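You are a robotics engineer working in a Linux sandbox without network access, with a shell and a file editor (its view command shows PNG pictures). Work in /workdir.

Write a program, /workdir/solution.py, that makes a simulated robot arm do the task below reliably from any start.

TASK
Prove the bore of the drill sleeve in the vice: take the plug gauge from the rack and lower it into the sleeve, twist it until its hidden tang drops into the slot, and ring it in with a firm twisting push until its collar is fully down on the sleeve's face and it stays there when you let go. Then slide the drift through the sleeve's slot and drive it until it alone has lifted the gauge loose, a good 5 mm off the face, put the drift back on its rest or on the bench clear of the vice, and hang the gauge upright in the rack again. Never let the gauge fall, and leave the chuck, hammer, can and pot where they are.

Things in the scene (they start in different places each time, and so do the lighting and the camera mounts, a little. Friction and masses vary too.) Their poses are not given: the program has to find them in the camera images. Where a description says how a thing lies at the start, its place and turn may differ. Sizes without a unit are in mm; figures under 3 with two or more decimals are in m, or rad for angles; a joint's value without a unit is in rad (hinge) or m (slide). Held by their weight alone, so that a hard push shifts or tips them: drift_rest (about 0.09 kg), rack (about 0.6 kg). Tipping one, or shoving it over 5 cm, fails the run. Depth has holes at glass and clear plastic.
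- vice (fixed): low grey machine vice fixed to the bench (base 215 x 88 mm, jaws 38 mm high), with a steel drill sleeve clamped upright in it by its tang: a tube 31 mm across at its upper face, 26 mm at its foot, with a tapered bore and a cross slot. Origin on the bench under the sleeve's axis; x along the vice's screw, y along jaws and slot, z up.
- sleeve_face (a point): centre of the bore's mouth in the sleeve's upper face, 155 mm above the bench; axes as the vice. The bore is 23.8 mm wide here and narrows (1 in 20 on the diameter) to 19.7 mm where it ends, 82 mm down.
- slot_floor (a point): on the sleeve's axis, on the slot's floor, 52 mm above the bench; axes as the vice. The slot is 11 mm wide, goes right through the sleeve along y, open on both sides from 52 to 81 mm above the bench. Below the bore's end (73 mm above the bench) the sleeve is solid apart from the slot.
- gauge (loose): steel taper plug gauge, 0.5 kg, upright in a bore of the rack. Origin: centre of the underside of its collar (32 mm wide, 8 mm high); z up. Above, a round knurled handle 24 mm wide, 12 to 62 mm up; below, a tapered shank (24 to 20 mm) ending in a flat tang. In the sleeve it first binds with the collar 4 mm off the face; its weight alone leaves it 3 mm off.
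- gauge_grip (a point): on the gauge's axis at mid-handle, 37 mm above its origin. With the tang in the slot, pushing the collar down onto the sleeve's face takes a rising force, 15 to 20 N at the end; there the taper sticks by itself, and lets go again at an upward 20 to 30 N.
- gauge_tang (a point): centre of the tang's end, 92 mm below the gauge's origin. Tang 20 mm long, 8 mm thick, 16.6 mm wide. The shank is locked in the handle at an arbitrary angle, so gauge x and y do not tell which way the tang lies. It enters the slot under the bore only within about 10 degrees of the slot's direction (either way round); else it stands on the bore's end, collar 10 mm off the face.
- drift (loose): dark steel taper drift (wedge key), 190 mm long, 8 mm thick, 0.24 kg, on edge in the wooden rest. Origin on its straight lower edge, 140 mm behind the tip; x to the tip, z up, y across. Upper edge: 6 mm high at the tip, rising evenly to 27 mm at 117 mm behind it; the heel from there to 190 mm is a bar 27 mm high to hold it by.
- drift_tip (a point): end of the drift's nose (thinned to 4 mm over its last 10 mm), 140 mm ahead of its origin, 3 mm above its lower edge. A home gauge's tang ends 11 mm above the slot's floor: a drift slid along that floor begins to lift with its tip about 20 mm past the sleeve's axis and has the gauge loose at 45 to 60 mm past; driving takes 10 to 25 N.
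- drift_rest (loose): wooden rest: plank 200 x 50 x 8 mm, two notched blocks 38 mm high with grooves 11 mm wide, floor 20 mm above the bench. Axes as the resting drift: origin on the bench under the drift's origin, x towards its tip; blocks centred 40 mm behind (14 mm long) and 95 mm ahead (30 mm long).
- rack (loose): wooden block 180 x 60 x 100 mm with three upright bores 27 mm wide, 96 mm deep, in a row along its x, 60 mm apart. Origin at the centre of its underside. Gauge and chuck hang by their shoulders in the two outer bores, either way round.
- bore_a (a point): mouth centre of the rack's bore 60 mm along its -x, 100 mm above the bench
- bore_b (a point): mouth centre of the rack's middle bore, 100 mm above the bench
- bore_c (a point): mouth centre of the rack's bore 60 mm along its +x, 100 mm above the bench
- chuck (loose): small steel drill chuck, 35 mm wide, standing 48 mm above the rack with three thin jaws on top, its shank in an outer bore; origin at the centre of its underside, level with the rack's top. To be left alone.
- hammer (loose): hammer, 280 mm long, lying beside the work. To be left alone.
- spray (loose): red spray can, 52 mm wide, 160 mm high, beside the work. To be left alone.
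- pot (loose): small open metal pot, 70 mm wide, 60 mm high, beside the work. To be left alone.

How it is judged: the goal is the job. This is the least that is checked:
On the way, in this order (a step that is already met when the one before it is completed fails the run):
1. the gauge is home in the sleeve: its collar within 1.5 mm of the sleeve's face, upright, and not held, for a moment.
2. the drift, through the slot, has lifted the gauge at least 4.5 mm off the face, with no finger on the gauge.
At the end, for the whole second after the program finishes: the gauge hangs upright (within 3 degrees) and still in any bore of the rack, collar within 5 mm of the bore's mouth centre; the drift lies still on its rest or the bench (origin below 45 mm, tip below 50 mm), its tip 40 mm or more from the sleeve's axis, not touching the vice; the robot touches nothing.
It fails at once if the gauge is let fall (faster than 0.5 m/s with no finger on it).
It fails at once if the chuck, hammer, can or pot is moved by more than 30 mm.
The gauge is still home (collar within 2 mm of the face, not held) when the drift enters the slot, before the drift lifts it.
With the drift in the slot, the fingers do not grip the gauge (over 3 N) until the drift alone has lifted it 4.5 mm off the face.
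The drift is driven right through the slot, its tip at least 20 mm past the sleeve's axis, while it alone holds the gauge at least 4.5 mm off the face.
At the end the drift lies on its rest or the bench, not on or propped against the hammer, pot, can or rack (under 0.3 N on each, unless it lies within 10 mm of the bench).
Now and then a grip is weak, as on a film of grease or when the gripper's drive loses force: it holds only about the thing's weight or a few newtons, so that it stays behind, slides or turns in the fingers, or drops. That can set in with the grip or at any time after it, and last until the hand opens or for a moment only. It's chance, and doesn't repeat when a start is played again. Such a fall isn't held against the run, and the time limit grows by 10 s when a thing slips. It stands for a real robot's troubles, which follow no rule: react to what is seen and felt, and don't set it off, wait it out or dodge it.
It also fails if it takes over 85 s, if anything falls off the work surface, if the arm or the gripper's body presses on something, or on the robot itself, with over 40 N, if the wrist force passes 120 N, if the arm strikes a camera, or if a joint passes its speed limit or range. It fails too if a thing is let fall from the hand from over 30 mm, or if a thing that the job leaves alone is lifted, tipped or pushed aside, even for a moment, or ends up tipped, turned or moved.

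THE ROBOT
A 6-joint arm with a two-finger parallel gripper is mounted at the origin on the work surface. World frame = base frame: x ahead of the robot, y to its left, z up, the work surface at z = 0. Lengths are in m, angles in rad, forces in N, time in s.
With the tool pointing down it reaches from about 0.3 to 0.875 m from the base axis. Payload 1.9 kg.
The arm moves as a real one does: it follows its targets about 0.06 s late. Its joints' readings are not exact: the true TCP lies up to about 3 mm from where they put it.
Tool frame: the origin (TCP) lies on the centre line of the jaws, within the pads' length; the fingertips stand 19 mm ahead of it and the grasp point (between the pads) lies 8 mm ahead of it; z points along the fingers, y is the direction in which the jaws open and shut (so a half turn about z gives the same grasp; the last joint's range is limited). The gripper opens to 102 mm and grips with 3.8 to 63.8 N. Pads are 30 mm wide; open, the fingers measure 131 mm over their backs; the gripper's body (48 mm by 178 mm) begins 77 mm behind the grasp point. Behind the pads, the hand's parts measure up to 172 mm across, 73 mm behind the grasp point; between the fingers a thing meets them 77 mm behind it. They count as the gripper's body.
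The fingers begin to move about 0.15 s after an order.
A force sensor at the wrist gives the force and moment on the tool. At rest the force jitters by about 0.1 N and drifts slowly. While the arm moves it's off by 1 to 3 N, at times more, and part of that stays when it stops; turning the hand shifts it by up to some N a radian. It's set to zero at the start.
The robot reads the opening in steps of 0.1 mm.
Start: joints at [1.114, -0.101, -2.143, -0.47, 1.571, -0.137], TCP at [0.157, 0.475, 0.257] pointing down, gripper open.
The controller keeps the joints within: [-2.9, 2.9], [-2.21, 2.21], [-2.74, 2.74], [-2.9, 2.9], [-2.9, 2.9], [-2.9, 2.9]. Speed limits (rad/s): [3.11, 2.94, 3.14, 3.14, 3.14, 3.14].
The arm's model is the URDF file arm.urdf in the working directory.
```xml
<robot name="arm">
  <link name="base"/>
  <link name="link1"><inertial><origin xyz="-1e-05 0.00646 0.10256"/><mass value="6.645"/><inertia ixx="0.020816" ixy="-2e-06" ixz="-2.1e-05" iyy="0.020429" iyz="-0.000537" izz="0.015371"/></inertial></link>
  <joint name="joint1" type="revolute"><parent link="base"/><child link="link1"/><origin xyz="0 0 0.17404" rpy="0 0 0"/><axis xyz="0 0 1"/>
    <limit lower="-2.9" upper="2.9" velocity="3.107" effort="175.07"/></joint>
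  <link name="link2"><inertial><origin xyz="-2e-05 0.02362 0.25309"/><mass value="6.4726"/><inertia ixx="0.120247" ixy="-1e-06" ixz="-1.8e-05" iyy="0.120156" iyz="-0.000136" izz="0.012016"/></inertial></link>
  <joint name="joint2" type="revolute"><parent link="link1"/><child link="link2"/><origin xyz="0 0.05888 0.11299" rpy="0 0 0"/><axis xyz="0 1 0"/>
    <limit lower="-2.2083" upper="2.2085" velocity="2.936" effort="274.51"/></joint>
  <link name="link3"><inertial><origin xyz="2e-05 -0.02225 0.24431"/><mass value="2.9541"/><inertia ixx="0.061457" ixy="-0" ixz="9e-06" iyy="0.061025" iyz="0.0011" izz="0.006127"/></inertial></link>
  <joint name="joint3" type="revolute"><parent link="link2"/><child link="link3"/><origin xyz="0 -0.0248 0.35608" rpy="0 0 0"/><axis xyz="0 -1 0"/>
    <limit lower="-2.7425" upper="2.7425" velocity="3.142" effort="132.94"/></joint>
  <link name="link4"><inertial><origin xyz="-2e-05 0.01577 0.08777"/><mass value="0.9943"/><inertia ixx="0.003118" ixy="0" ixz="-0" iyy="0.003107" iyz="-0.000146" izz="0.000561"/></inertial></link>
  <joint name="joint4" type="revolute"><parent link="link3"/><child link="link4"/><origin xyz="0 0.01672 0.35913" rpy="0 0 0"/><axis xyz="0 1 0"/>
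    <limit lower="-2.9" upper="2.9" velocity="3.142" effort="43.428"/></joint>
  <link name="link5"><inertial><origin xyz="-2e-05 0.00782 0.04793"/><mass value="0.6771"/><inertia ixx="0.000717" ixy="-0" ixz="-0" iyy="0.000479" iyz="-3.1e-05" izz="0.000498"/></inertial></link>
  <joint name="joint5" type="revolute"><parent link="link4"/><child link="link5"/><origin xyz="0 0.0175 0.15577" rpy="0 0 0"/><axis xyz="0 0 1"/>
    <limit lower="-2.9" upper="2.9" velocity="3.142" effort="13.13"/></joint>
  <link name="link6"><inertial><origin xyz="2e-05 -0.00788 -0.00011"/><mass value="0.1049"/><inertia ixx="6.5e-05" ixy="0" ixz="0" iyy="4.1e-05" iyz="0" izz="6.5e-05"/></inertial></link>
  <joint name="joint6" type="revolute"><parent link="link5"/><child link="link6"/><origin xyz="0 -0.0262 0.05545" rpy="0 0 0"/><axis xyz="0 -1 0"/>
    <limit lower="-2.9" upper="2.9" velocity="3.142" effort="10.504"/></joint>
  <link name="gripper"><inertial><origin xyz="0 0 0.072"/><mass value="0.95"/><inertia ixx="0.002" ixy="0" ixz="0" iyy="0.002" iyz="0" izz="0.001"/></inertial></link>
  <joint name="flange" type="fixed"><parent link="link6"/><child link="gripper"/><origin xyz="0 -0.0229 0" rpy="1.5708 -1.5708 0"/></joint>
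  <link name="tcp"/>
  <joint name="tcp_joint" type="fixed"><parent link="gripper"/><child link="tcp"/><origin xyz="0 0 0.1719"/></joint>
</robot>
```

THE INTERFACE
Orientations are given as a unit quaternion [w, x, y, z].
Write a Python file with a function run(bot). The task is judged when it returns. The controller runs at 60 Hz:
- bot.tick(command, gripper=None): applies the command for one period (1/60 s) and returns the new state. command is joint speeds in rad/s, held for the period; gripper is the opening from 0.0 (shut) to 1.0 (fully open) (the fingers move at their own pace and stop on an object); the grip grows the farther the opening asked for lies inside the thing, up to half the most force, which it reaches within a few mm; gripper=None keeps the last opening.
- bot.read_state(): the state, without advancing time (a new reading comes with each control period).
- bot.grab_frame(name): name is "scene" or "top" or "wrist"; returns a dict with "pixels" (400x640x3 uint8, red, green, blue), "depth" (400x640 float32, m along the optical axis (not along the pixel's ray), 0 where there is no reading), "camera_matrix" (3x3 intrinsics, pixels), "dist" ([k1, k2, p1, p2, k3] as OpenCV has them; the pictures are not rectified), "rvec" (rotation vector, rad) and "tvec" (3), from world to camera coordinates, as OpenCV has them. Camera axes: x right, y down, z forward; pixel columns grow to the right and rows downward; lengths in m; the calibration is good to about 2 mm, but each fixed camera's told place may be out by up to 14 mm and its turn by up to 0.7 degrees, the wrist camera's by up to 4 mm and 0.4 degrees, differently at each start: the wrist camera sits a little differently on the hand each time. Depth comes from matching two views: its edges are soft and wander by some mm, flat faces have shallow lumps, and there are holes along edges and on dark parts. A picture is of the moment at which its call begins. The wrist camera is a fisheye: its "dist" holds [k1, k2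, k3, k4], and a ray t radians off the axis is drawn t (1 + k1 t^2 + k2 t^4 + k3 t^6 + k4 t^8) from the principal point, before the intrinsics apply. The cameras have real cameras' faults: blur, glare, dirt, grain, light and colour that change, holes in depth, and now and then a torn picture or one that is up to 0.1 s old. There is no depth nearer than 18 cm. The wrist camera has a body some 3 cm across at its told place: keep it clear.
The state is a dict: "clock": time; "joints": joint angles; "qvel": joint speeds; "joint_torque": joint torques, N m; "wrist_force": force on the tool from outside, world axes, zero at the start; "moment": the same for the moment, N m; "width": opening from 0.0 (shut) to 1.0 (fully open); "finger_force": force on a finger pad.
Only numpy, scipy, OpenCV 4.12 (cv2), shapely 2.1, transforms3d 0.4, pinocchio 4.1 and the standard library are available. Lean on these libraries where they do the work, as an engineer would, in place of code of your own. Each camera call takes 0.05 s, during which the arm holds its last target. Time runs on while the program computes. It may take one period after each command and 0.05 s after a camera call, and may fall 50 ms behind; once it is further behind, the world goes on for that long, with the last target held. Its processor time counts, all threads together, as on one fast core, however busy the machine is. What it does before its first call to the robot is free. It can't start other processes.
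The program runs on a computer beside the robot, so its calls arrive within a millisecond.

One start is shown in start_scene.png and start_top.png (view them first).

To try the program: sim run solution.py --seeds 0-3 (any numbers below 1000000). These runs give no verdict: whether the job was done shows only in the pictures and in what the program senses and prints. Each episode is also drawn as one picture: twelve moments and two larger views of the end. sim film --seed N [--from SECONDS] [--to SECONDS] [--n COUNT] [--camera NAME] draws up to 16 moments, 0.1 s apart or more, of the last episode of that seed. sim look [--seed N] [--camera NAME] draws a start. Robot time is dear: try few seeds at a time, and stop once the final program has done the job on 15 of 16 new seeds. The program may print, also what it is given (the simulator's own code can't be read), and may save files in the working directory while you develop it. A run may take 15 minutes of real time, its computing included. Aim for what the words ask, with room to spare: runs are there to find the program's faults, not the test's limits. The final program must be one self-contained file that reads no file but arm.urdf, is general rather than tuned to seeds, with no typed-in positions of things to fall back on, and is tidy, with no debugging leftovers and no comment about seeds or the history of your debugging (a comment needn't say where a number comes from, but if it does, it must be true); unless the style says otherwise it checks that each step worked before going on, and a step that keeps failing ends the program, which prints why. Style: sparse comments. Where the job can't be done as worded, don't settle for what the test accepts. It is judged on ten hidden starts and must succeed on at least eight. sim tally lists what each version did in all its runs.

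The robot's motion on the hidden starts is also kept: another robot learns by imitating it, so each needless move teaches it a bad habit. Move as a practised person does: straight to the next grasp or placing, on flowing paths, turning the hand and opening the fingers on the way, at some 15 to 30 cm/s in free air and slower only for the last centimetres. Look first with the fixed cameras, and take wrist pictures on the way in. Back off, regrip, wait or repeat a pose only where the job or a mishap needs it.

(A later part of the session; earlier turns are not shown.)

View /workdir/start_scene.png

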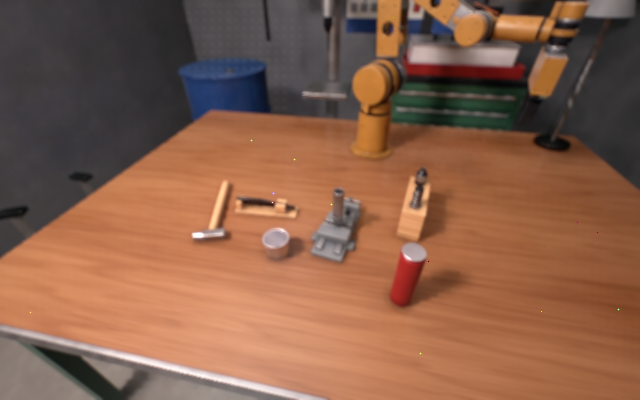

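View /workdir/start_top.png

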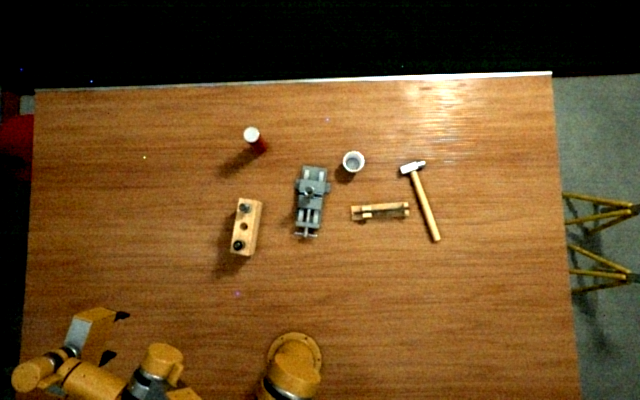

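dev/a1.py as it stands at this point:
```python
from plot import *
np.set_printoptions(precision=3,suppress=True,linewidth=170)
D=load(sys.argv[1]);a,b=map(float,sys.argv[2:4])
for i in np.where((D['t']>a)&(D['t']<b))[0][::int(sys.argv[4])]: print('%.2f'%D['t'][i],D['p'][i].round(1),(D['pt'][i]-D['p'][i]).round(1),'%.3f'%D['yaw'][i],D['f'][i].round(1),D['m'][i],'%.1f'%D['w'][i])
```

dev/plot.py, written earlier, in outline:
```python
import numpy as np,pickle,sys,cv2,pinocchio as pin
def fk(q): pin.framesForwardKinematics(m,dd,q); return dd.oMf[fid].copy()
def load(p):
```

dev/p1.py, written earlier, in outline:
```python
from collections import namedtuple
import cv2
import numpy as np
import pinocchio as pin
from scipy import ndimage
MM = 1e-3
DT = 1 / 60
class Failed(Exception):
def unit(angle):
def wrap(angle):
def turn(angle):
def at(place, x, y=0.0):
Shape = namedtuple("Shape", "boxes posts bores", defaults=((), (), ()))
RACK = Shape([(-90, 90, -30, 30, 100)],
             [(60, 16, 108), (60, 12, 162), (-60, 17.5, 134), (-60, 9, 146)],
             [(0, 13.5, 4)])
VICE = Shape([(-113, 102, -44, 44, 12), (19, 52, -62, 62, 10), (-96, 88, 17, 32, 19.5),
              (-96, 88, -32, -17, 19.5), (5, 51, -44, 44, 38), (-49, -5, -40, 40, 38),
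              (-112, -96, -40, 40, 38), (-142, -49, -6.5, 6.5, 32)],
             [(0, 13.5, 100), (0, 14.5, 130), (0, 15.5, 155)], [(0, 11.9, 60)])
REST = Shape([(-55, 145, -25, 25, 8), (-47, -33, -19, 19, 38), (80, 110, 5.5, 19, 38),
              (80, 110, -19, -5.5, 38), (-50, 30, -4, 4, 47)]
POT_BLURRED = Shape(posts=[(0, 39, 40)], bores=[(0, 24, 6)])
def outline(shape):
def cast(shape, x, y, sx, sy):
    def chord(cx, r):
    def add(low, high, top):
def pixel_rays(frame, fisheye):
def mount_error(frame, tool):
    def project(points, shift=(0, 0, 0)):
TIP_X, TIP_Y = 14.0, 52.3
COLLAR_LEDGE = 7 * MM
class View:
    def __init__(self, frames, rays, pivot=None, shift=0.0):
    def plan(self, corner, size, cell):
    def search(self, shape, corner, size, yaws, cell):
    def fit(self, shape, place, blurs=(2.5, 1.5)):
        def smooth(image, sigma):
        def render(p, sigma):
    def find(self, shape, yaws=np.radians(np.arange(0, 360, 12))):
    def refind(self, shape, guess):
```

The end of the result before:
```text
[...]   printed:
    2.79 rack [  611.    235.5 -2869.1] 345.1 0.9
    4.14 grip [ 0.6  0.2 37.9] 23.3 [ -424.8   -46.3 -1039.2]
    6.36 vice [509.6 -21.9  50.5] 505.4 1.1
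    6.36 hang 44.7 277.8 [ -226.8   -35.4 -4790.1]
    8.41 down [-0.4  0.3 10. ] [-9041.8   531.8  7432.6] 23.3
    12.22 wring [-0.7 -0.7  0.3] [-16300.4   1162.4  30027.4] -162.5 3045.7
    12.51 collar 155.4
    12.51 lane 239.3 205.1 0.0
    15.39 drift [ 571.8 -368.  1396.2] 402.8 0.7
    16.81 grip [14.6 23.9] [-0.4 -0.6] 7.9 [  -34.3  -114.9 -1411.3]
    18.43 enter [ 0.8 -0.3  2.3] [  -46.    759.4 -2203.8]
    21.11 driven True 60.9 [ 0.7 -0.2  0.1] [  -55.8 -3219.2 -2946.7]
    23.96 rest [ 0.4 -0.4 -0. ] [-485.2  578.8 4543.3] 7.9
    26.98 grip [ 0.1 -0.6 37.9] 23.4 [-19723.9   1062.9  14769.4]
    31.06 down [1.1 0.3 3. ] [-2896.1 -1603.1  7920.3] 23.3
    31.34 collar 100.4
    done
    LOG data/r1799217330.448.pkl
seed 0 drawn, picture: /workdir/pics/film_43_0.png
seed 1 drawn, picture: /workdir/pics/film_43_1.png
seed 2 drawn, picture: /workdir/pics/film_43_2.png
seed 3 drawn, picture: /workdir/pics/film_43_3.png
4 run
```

```bash
cd /workdir; python3 dev/plot.py data/r1799217326.261.pkl 24 29.3 a.png; python3 dev/plot.py data/r1799217320.483.pkl 16.3 22.5 b.png; python3 dev/a1.py data/r1799217326.261.pkl 24.2 25.4 3;python3 dev/a1.py data/r1799217330.448.pkl 4.1 6.2 3
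```

View /workdir/a.png

View /workdir/b.png

View /workdir/pics/film_43_1.png

```text
24.22 [591.6 -21.  204.5] [ 0.8 -0.6 -1.9] -1.340 [-0.5  0.  -0.4] [-0.006  0.026 -0.003] 44.0
24.27 [591.9 -21.2 201.7] [ 0.4 -0.4 -2.1] -1.340 [-0.5 -0.1 -0.7] [-0.014  0.012  0.007] 44.0
24.32 [592.6 -21.4 200.1] [-0.3 -0.2 -3.3] -1.340 [-0.5 -0.4  0. ] [-0.019  0.001  0.009] 44.0
24.37 [593.1 -21.5 198.6] [-0.8 -0.1 -3.4] -1.340 [-0.6 -0.2  0.2] [-0.012 -0.001  0.002] 44.0
24.42 [593.1 -21.5 196.8] [-0.7 -0.1 -2. ] -1.341 [-0.7 -0.2 -0.1] [-0.008 -0.006 -0.006] 44.0
24.47 [592.8 -21.5 195.6] [-0.5 -0.1 -0.9] -1.341 [-0.4 -0.3 -0. ] [-0.006  0.012  0.   ] 44.0
24.52 [592.8 -21.5 195.4] [-0.4 -0.1 -0.7] -1.341 [-0.6 -0.   0.3] [-0.014  0.009  0.002] 44.0
24.57 [592.9 -21.6 195.5] [-0.5 -0.  -0.8] -1.341 [-0.4  0.   0.3] [-0.013  0.013 -0.005] 44.0
24.62 [592.9 -21.6 195.5] [-0.5  0.  -0.8] -1.341 [-0.4  0.   0.2] [-0.013  0.007 -0.006] 40.6
24.67 [592.9 -21.6 195.6] [-0.5  0.  -0.9] -1.341 [-0.5 -0.1  0.3] [-0.015  0.006  0.004] 29.8
24.72 [592.4 -22.1 195.4] [-0.1  0.5 -0.7] -1.341 [-19.3   1.4  16.2] [0.195 4.07  0.066] 23.4
24.77 [592.3 -22.1 195.5] [ 0.1  0.5 -0.8] -1.341 [-16.    0.1   8.6] [-0.028  3.424  0.016] 23.4
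24.82 [592.2 -22.  195.5] [ 0.1  0.4 -0.1] -1.341 [-15.5   0.1   8.1] [-0.032  3.296  0.022] 23.4
24.87 [592.  -22.  195.5] [0.3 0.4 1.8] -1.341 [-8.7 -1.   3.1] [-0.226  1.809 -0.002] 23.3
24.92 [591.4 -21.9 195.7] [1.  0.3 4.4] -1.341 [ 1.3 -1.6 -9.6] [-0.366 -0.399  0.006] 23.3
24.97 [591.  -21.5 197.3] [ 1.3 -0.1  5.9] -1.341 [  3.1   1.1 -10.6] [ 0.031 -0.761 -0.01 ] 23.3
25.02 [591.1 -21.4 200.4] [ 1.2 -0.2  5.9] -1.341 [ 0.2  1.4 -8.4] [ 0.103 -0.139 -0.002] 23.3
25.07 [591.6 -21.5 204.6] [ 0.7 -0.1  5.7] -1.341 [-2.7  0.2 -6. ] [ 0.044  0.393 -0.007] 23.3
25.12 [591.9 -21.5 209.1] [ 0.5 -0.   7.2] -1.341 [-1.9  0.3 -6.4] [ 0.033  0.374 -0.009] 23.3
25.17 [591.9 -21.5 214.7] [ 0.5 -0.1  9.8] -1.341 [-0.1  0.5 -6.3] [0.011 0.009 0.003] 23.3
25.22 [591.8 -21.6 222.3] [ 0.5 -0.  12.3] -1.341 [-0.3  0.4 -6.6] [-0.013  0.003  0.004] 23.3
25.27 [591.8 -21.5 232.1] [ 0.6 -0.  13.5] -1.341 [-0.2 -0.4 -6.9] [-0.007  0.025  0.003] 23.3
25.32 [592.1 -21.6 243.7] [ 0.3 -0.  12.9] -1.341 [-1.1 -0.3 -6.6] [-0.005  0.015 -0.003] 23.3
25.37 [592.5 -21.6 256.1] [-0.2  0.  11.4] -1.341 [-1.3  0.2 -5.2] [-0.014 -0.011 -0.   ] 23.3
4.11 [553.9 219.5 138.8] [-0.6 -0.2 -0.9] -1.344 [ 3.6  1.3 -4.5] [ 0.269 -0.798 -0.004] 23.4
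4.16 [553.8 219.5 138.7] [-0.6 -0.1 -0.9] -1.344 [-0.3 -0.7 -1.5] [-0.026 -0.031 -0.002] 23.3
4.21 [553.8 219.5 138.8] [-0.6 -0.2 -0.6] -1.344 [-0.4 -0.5 -1.6] [-0.024 -0.022 -0.005] 23.3
4.26 [553.7 219.5 138.7] [-0.5 -0.1  1. ] -1.344 [ 0.4 -0.2 -4.2] [ 0.003 -0.103 -0.003] 23.3
4.31 [553.1 219.3 138.9] [0.1 0.1 3.4] -1.344 [ 0.2 -0.5 -5.5] [-0.005 -0.024 -0.002] 23.3
4.36 [552.1 219.  140. ] [1.1 0.3 5.4] -1.344 [-0.6 -1.1 -6.4] [-0.039  0.078 -0.002] 23.3
4.41 [552. 219. 143.] [1.2 0.3 5.4] -1.344 [-0.4 -0.2 -6. ] [-0.028  0.069  0.001] 23.3
4.46 [552.6 219.1 147.2] [0.6 0.2 4.8] -1.344 [-0.5 -0.2 -4.8] [-0.009  0.008  0.001] 23.3
4.51 [553.2 219.3 151.8] [0.1 0.  5.5] -1.344 [ 0.1  0.1 -5.5] [-0.01  -0.057  0.   ] 23.3
4.56 [553.1 219.3 156.6] [0.2 0.  8.1] -1.344 [-0.2  0.1 -6.2] [-0.004 -0.026 -0.005] 23.3
4.61 [552.7 219.2 162.9] [ 0.5  0.2 11.4] -1.344 [-0.  -0.2 -6.6] [-0.01   0.005  0.005] 23.3
4.66 [552.3 219.  171.4] [ 0.9  0.3 13.7] -1.344 [-0.1 -0.2 -6.3] [-0.024  0.045  0.006] 23.3
4.71 [552.5 219.1 182.4] [ 0.8  0.2 13.7] -1.344 [ 0.4 -0.  -6.1] [-0.031  0.033 -0.003] 23.3
4.76 [553.  219.2 194.8] [ 0.2  0.1 12.3] -1.344 [-0.3  0.1 -5.7] [-0.     0.008 -0.011] 23.3
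4.81 [553.5 219.4 207.2] [-0.3 -0.1 10.8] -1.344 [-0.3  0.1 -6. ] [-0.009 -0.011  0.002] 23.3
4.86 [553.7 219.4 219. ] [-0.4 -0.1 10.1] -1.344 [-0.   0.5 -5.7] [-0.008  0.003 -0.   ] 23.3
4.91 [553.7 219.4 230.2] [-0.4 -0.1  9.8] -1.344 [-0.5  0.9 -5.6] [-0.009  0.016 -0.003] 23.3
4.96 [553.5 219.4 241.1] [-0.3 -0.1  9.9] -1.344 [-0.4 -0.  -5.4] [-0.019  0.015 -0.013] 23.3
5.01 [553.4 219.4 251.9] [-0.2 -0.  10.1] -1.344 [ 0.1 -0.4 -5.1] [-0.011  0.018 -0.013] 23.3
5.06 [553.3 219.3 262.8] [-0.1  0.  10.2] -1.344 [ 0.2 -0.6 -5. ] [-0.023  0.011 -0.005] 23.3
5.11 [553.3 219.3 273.8] [-0.1 -0.  10.3] -1.344 [ 0.2 -1.6 -5.5] [-0.013  0.022 -0.006] 23.3
5.16 [553.3 219.3 284.8] [-0.1 -0.  10.3] -1.344 [ 0.4 -1.  -5. ] [-0.02   0.016 -0.007] 23.3
5.21 [553.2 219.3 295.8] [-0.1 -0.5  9.9] -1.344 [-0.7 -1.2 -5.4] [-0.018  0.009 -0.001] 23.3
5.26 [553.1 219.2 306.6] [-0.6 -2.6  8.1] -1.343 [ 0.9 -0.9 -4.3] [ 0.047  0.011 -0.01 ] 23.3
5.31 [552.8 218.3 316.4] [-1.4 -6.2  4.6] -1.341 [ 0.8  0.6 -4.2] [ 0.179 -0.019  0.   ] 23.3
5.36 [552.  215.  323.8] [ -2.3 -10.    1. ] -1.339 [ 0.9  1.6 -2.5] [ 0.228 -0.048 -0.003] 23.3
5.41 [550.5 208.9 328.1] [ -3.2 -13.4  -2. ] -1.338 [ 0.2  1.7 -2.7] [ 0.243 -0.034 -0.005] 23.3
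5.46 [548.3 199.7 329.8] [ -3.9 -15.9  -3.6] -1.337 [ 0.2  1.7 -3.5] [ 0.204 -0.064 -0.002] 23.3
5.51 [545.2 187.9 329.1] [ -4.1 -17.3  -3.3] -1.338 [ 0.   0.6 -5.3] [ 0.128 -0.055  0.   ] 23.3
5.56 [541.5 174.4 327.6] [ -3.7 -17.4  -2.2] -1.339 [ 1.  -0.3 -6.1] [ 0.044  0.008 -0.005] 23.3
5.61 [537.7 160.2 326.6] [ -3.2 -16.7  -1.4] -1.340 [ 0.1 -0.5 -5.1] [-0.017  0.033 -0.007] 23.3
5.66 [534.1 146.  326.1] [ -3.  -16.1  -1.3] -1.341 [-0.5 -0.5 -4.6] [-0.043  0.02  -0.002] 23.3
5.71 [530.8 132.1 326. ] [ -3.  -15.8  -1.6] -1.341 [-1.2  0.8 -3.3] [-0.038  0.024 -0.006] 23.3
5.76 [527.5 118.3 326. ] [ -3.2 -15.6  -1.9] -1.342 [-0.1 -0.2 -4.1] [-0.024  0.002 -0.   ] 23.3
5.81 [524.3 104.7 325.9] [ -3.3 -15.6  -2.1] -1.342 [-0.5 -0.2 -5.2] [-0.014  0.007 -0.004] 23.3
5.86 [521.   91.1 325.6] [ -3.4 -15.6  -2.2] -1.342 [-0.4 -0.3 -5. ] [-0.009  0.005  0.001] 23.3
5.91 [517.8  77.5 325.4] [ -3.5 -15.5  -2.3] -1.342 [-1.8  0.2 -5. ] [-0.02   0.019  0.001] 23.3
5.96 [514.6  64.  325.2] [ -3.5 -14.6  -2.4] -1.342 [-0.1 -0.3 -4.9] [-0.052  0.031  0.011] 23.3
6.01 [511.6  50.9 325.1] [ -3.1 -12.4  -2.5] -1.343 [-1.5 -1.4 -6. ] [-0.118  0.042 -0.007] 23.3
6.06 [508.8  39.3 325. ] [-2.5 -9.3 -2.6] -1.344 [-2.8 -2.7 -2.9] [-0.216  0.43   0.003] 23.3
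6.11 [506.7  29.8 325.1] [-2.  -6.3 -3. ] -1.346 [ 0.1 -2.3 -8.9] [-0.264 -0.022  0.005] 23.3
6.16 [504.9  22.6 324.8] [-1.2 -3.4 -2.7] -1.347 [-0.7 -2.5 -5.4] [-0.189  0.068 -0.002] 23.3
```

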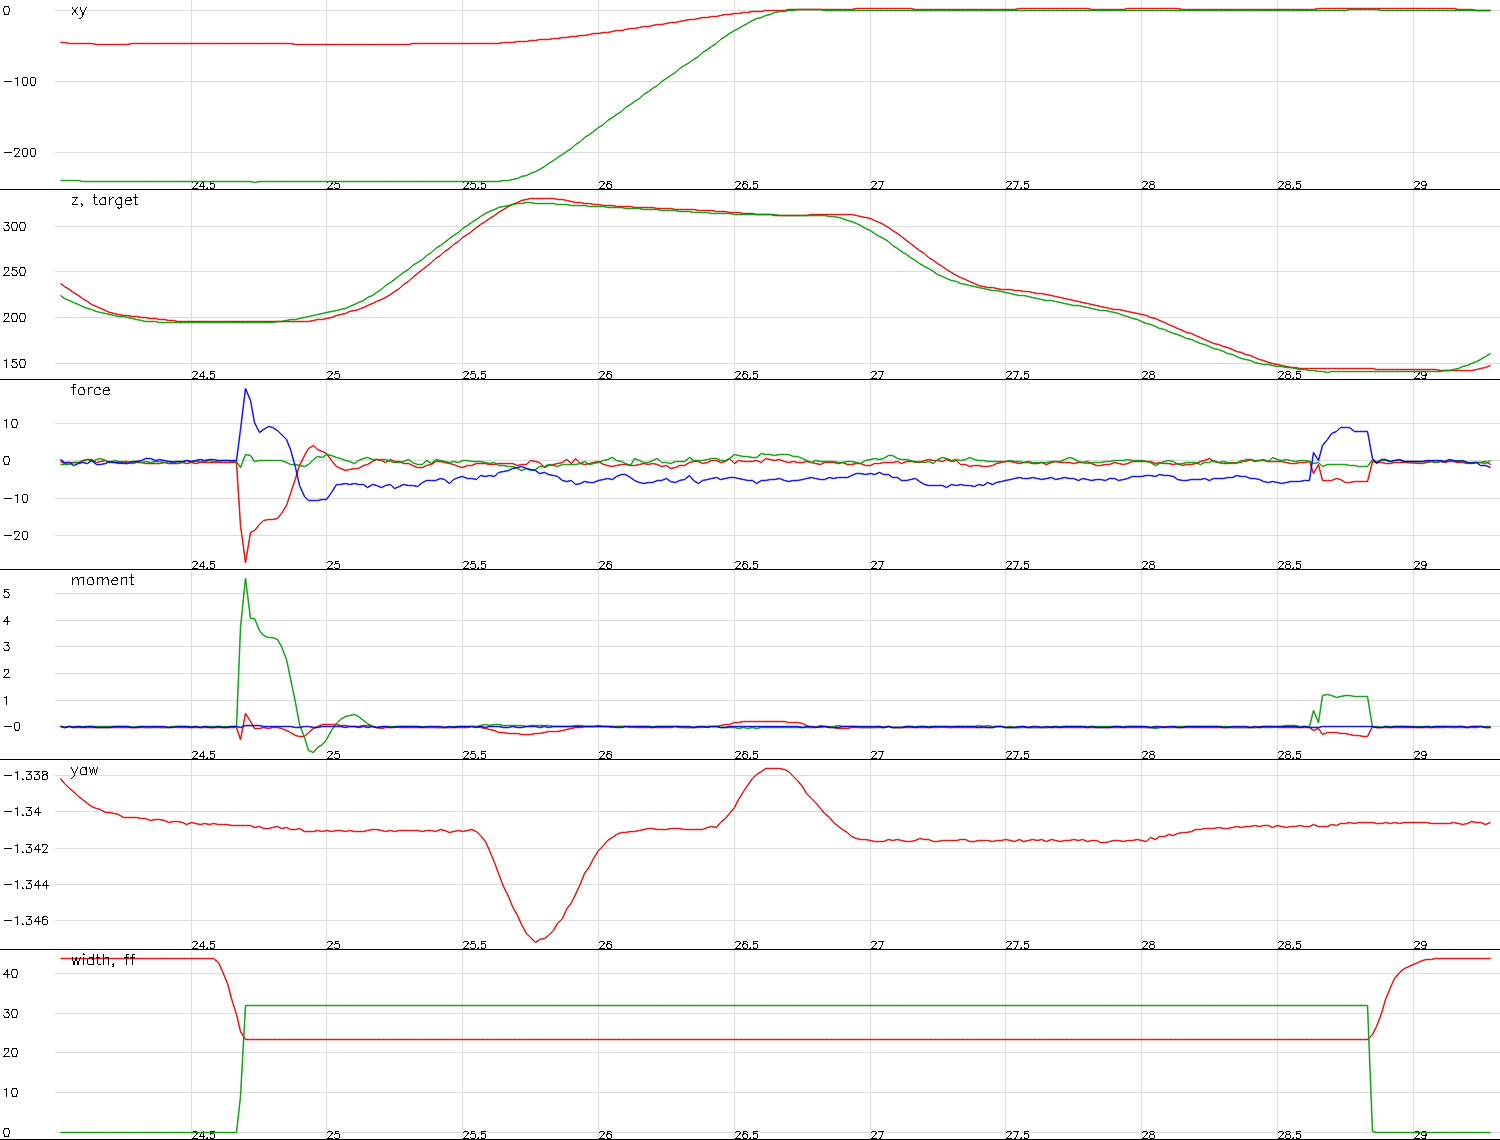

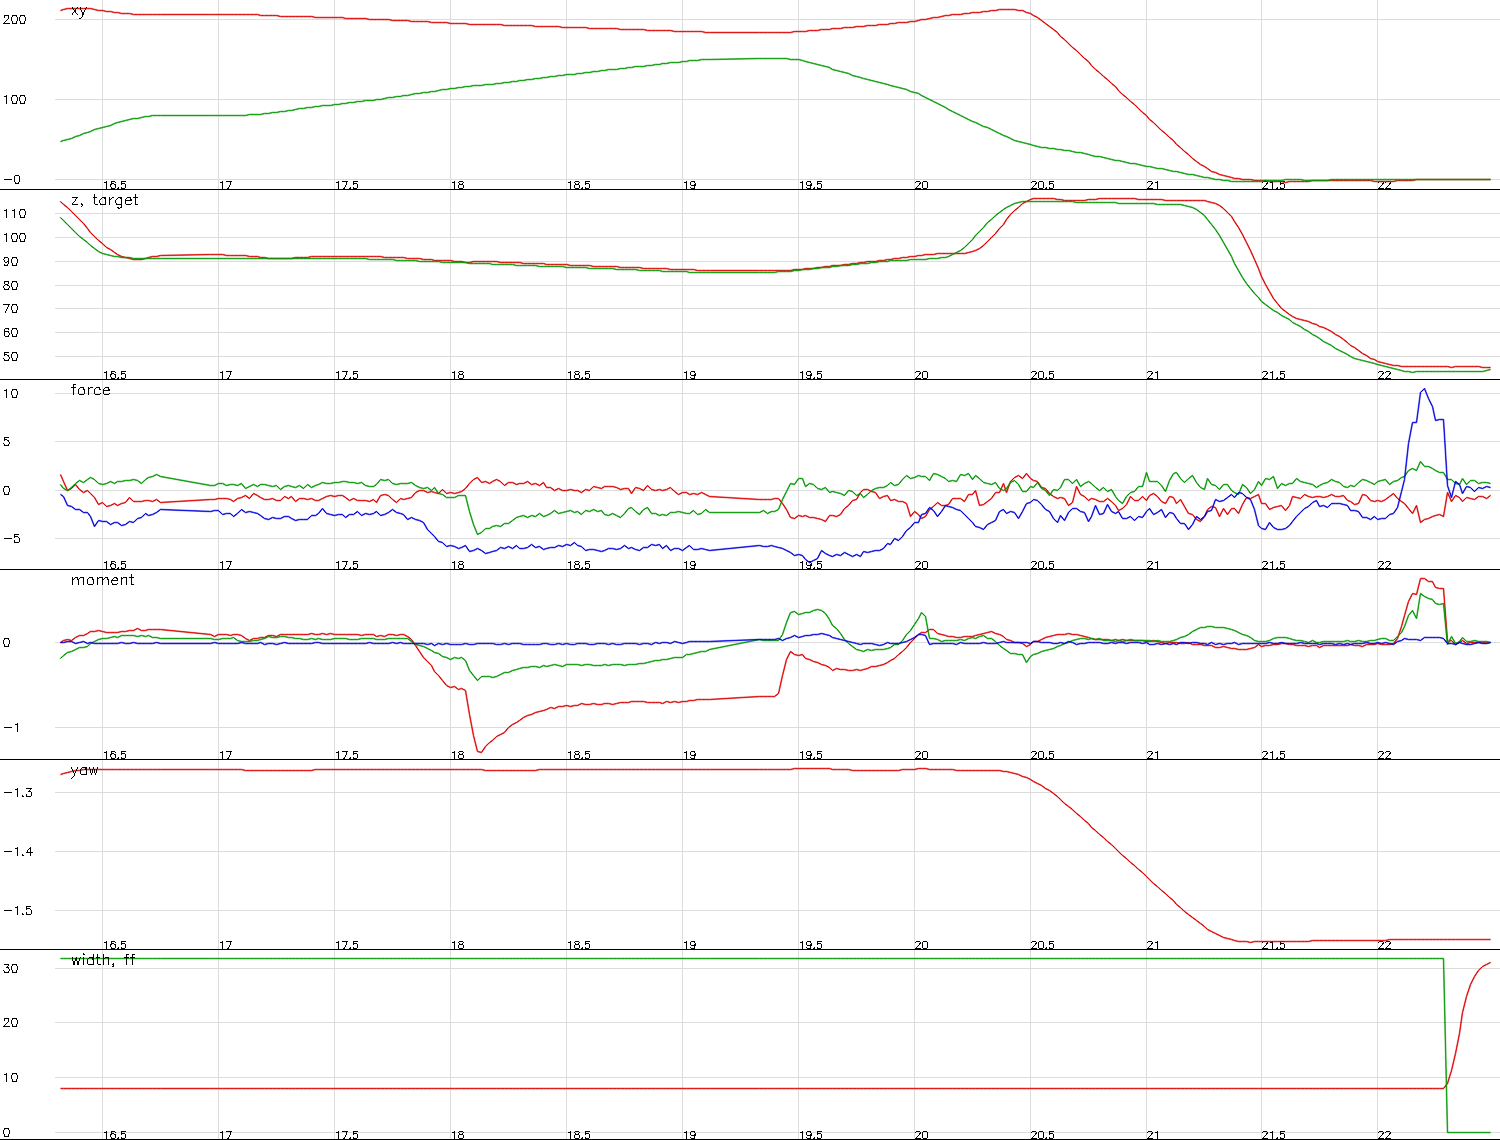

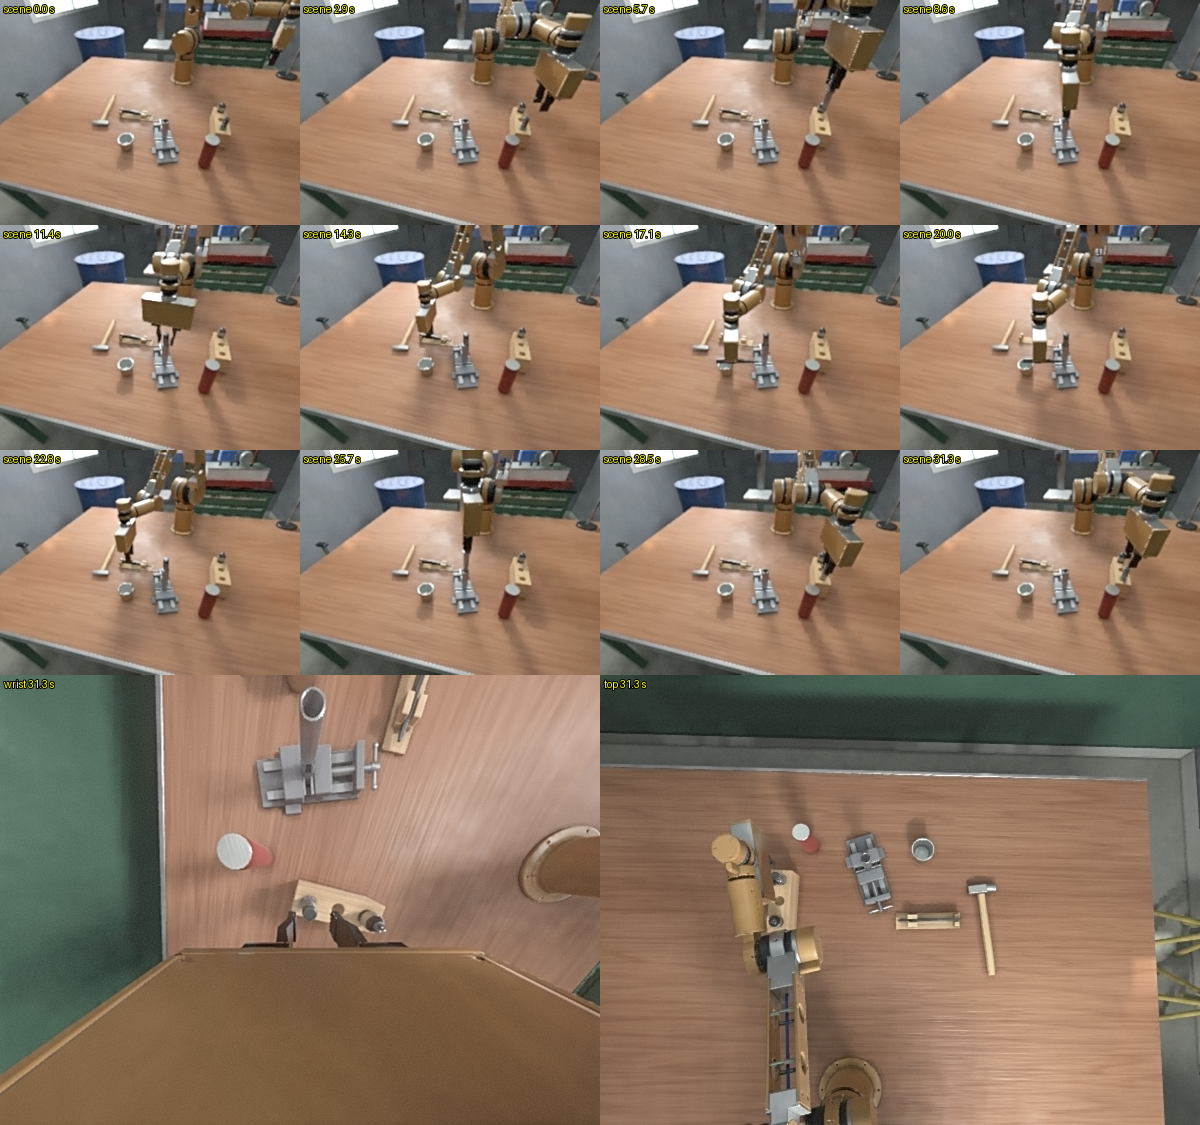

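```bash
cd /workdir; cat > dev/a4.py <<'E'
from plot import *
from p1 import *
np.set_printoptions(precision=2,suppress=True,linewidth=170)
T=[]
for p in sys.argv[1:]:
    S,F=pickle.load(open(p,'rb')); q=np.array([s[2]['joints'] for s in S]); qt=F[0][1]['joints']+np.cumsum([s[0] for s in S],0)/60; t=np.array([s[2]['clock'] for s in S]);ff=np.array([s[2]['finger_force'] for s in S])
    for i in np.where((ff[1:]>10)&(ff[:-1]<10))[0]: print('bias',(q[i-2]-qt[i-2])*1e3,(fk(q[i-2]).translation-fk(qt[i-2]).translation)*1e3)
    k=[i for i,f in enumerate(F) if f[0]=='wrist'][3]; s=fk(F[k][1]['joints']).translation
    row=[]
    for cam in ('scene','top'):
      fr=[f for n,_,f in F[3:] if n==cam]; rays=pixel_rays(fr[0],False)
      for f in fr:
        v=View([f],rays,np.array([*s[:2],0])); P=v.points[(v.height>.195)&(v.height<.24)]; P=P[np.hypot(*(P[:,:2]-s[:2]).T)<.032]
        z=np.sort(P[:,2])[::-1]*1e3; print(cam,len(z),z[[3,10,20,30]] if len(z)>30 else z[:4], (P[:,:2].mean(0)-s[:2])*1e3)
      for f in fr[::len(fr)//2]:
        u,w=cv2.projectPoints(np.array([[*s[:2],.19]]),f['rvec'],f['tvec'],f['camera_matrix'],f['dist'])[0].ravel().astype(int)
        row.append(cv2.resize(f['pixels'][w-40:w+40,u-30:u+30,::-1],None,fx=4,fy=4,interpolation=cv2.INTER_CUBIC))
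    for f in [f for n,_,f in F if n=='wrist'][5:7]: row.append(cv2.resize(f['pixels'][120:280,280:400,::-1],None,fx=2,fy=2,interpolation=cv2.INTER_CUBIC))
    T.append(np.hstack(row))
cv2.imwrite('a.png',np.vstack(T))
E
python3 dev/a4.py $(grep LOG out.txt | awk '{print $2}')
```

View /workdir/a.png

```text
bias [-0.01 -0.81  0.76 -0.6   0.01  0.18] [0.61 0.13 0.93]
bias [ 0.03 -0.7   0.67 -0.67 -0.27  0.09] [ 0.54 -0.36  0.93]
bias [ 0.2  -0.76  0.74 -0.48  0.03  0.1 ] [0.49 0.1  0.81]
scene 62 [217.31 216.07 214.15 211.18] [ 4.29 -5.09]
scene 67 [220.11 218.74 216.11 211.48] [ 4.89 -5.08]
scene 82 [225.42 222.97 221.17 217.85] [ 4.74 -5.91]
scene 71 [222.71 221.52 218.42 214.84] [ 4.05 -5.6 ]
top 34 [219.92 216.07 212.49 199.84] [ 6.58 -6.54]
top 26 [226.43 225.39 225.   223.68] [ 5.79 -2.03]
bias [-0.13 -0.47  0.85 -0.61  0.    0.03] [0.61 0.05 0.83]
bias [ 0.04 -1.03  0.72 -0.75 -0.01  0.03] [ 0.68 -0.43  1.  ]
bias [ 0.08 -0.71  0.66 -0.53 -0.09 -0.08] [ 0.45 -0.04  0.93]
scene 102 [219.11 217.22 216.51 213.86] [18.55 -4.39]
scene 116 [219.01 218.47 217.7  217.12] [15.96 -4.02]
scene 143 [226.4  225.51 224.94 224.02] [16.21 -4.52]
scene 144 [225.18 224.63 223.97 223.34] [16.41 -4.23]
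top 41 [216.77 214.83 208.49 201.73] [-10.72  14.42]
top 26 [237.36 232.57 232.21 230.7 ] [-7.61 14.55]
bias [-0.09 -0.71  0.72 -0.62 -0.02 -0.01] [0.57 0.07 0.96]
bias [-0.08 -1.22  0.66 -0.76 -0.27 -0.04] [ 0.53 -0.64  1.08]
bias [ 0.08 -0.55  0.72 -0.57  0.04  0.09] [ 0.49 -0.02  0.81]
scene 104 [219.02 217.41 216.81 215.42] [2.67 4.77]
scene 89 [218.03 217.03 215.8  214.48] [2.45 4.48]
scene 119 [224.67 223.65 222.46 220.3 ] [2.62 4.32]
scene 114 [224.32 223.89 222.52 220.73] [2.81 3.99]
top 45 [217.04 214.52 212.08 207.53] [9.92 0.63]
top 48 [225.57 222.06 216.95 212.8 ] [ 7.25 -4.52]
bias [-0.09 -0.7   0.74 -0.54  0.01  0.02] [0.58 0.1  0.87]
bias [-0.04 -0.59  0.78 -0.73 -0.01 -0.  ] [ 0.54 -0.45  0.89]
bias [ 0.12 -0.7   0.76 -0.5  -0.03  0.07] [ 0.51 -0.04  0.83]
scene 70 [215.72 213.81 211.61 209.78] [11.61 -1.05]
scene 74 [217.14 215.57 213.22 209.66] [ 9.96 -0.9 ]
scene 69 [222.45 221.09 217.77 211.27] [ 8.82 -2.48]
scene 84 [221.41 220.41 217.92 214.97] [12.07 -1.76]
top 31 [217.4  213.3  207.68 198.08] [  1.16 -11.73]
top 55 [225.91 222.93 220.89 216.45] [ -1.16 -15.27]
```

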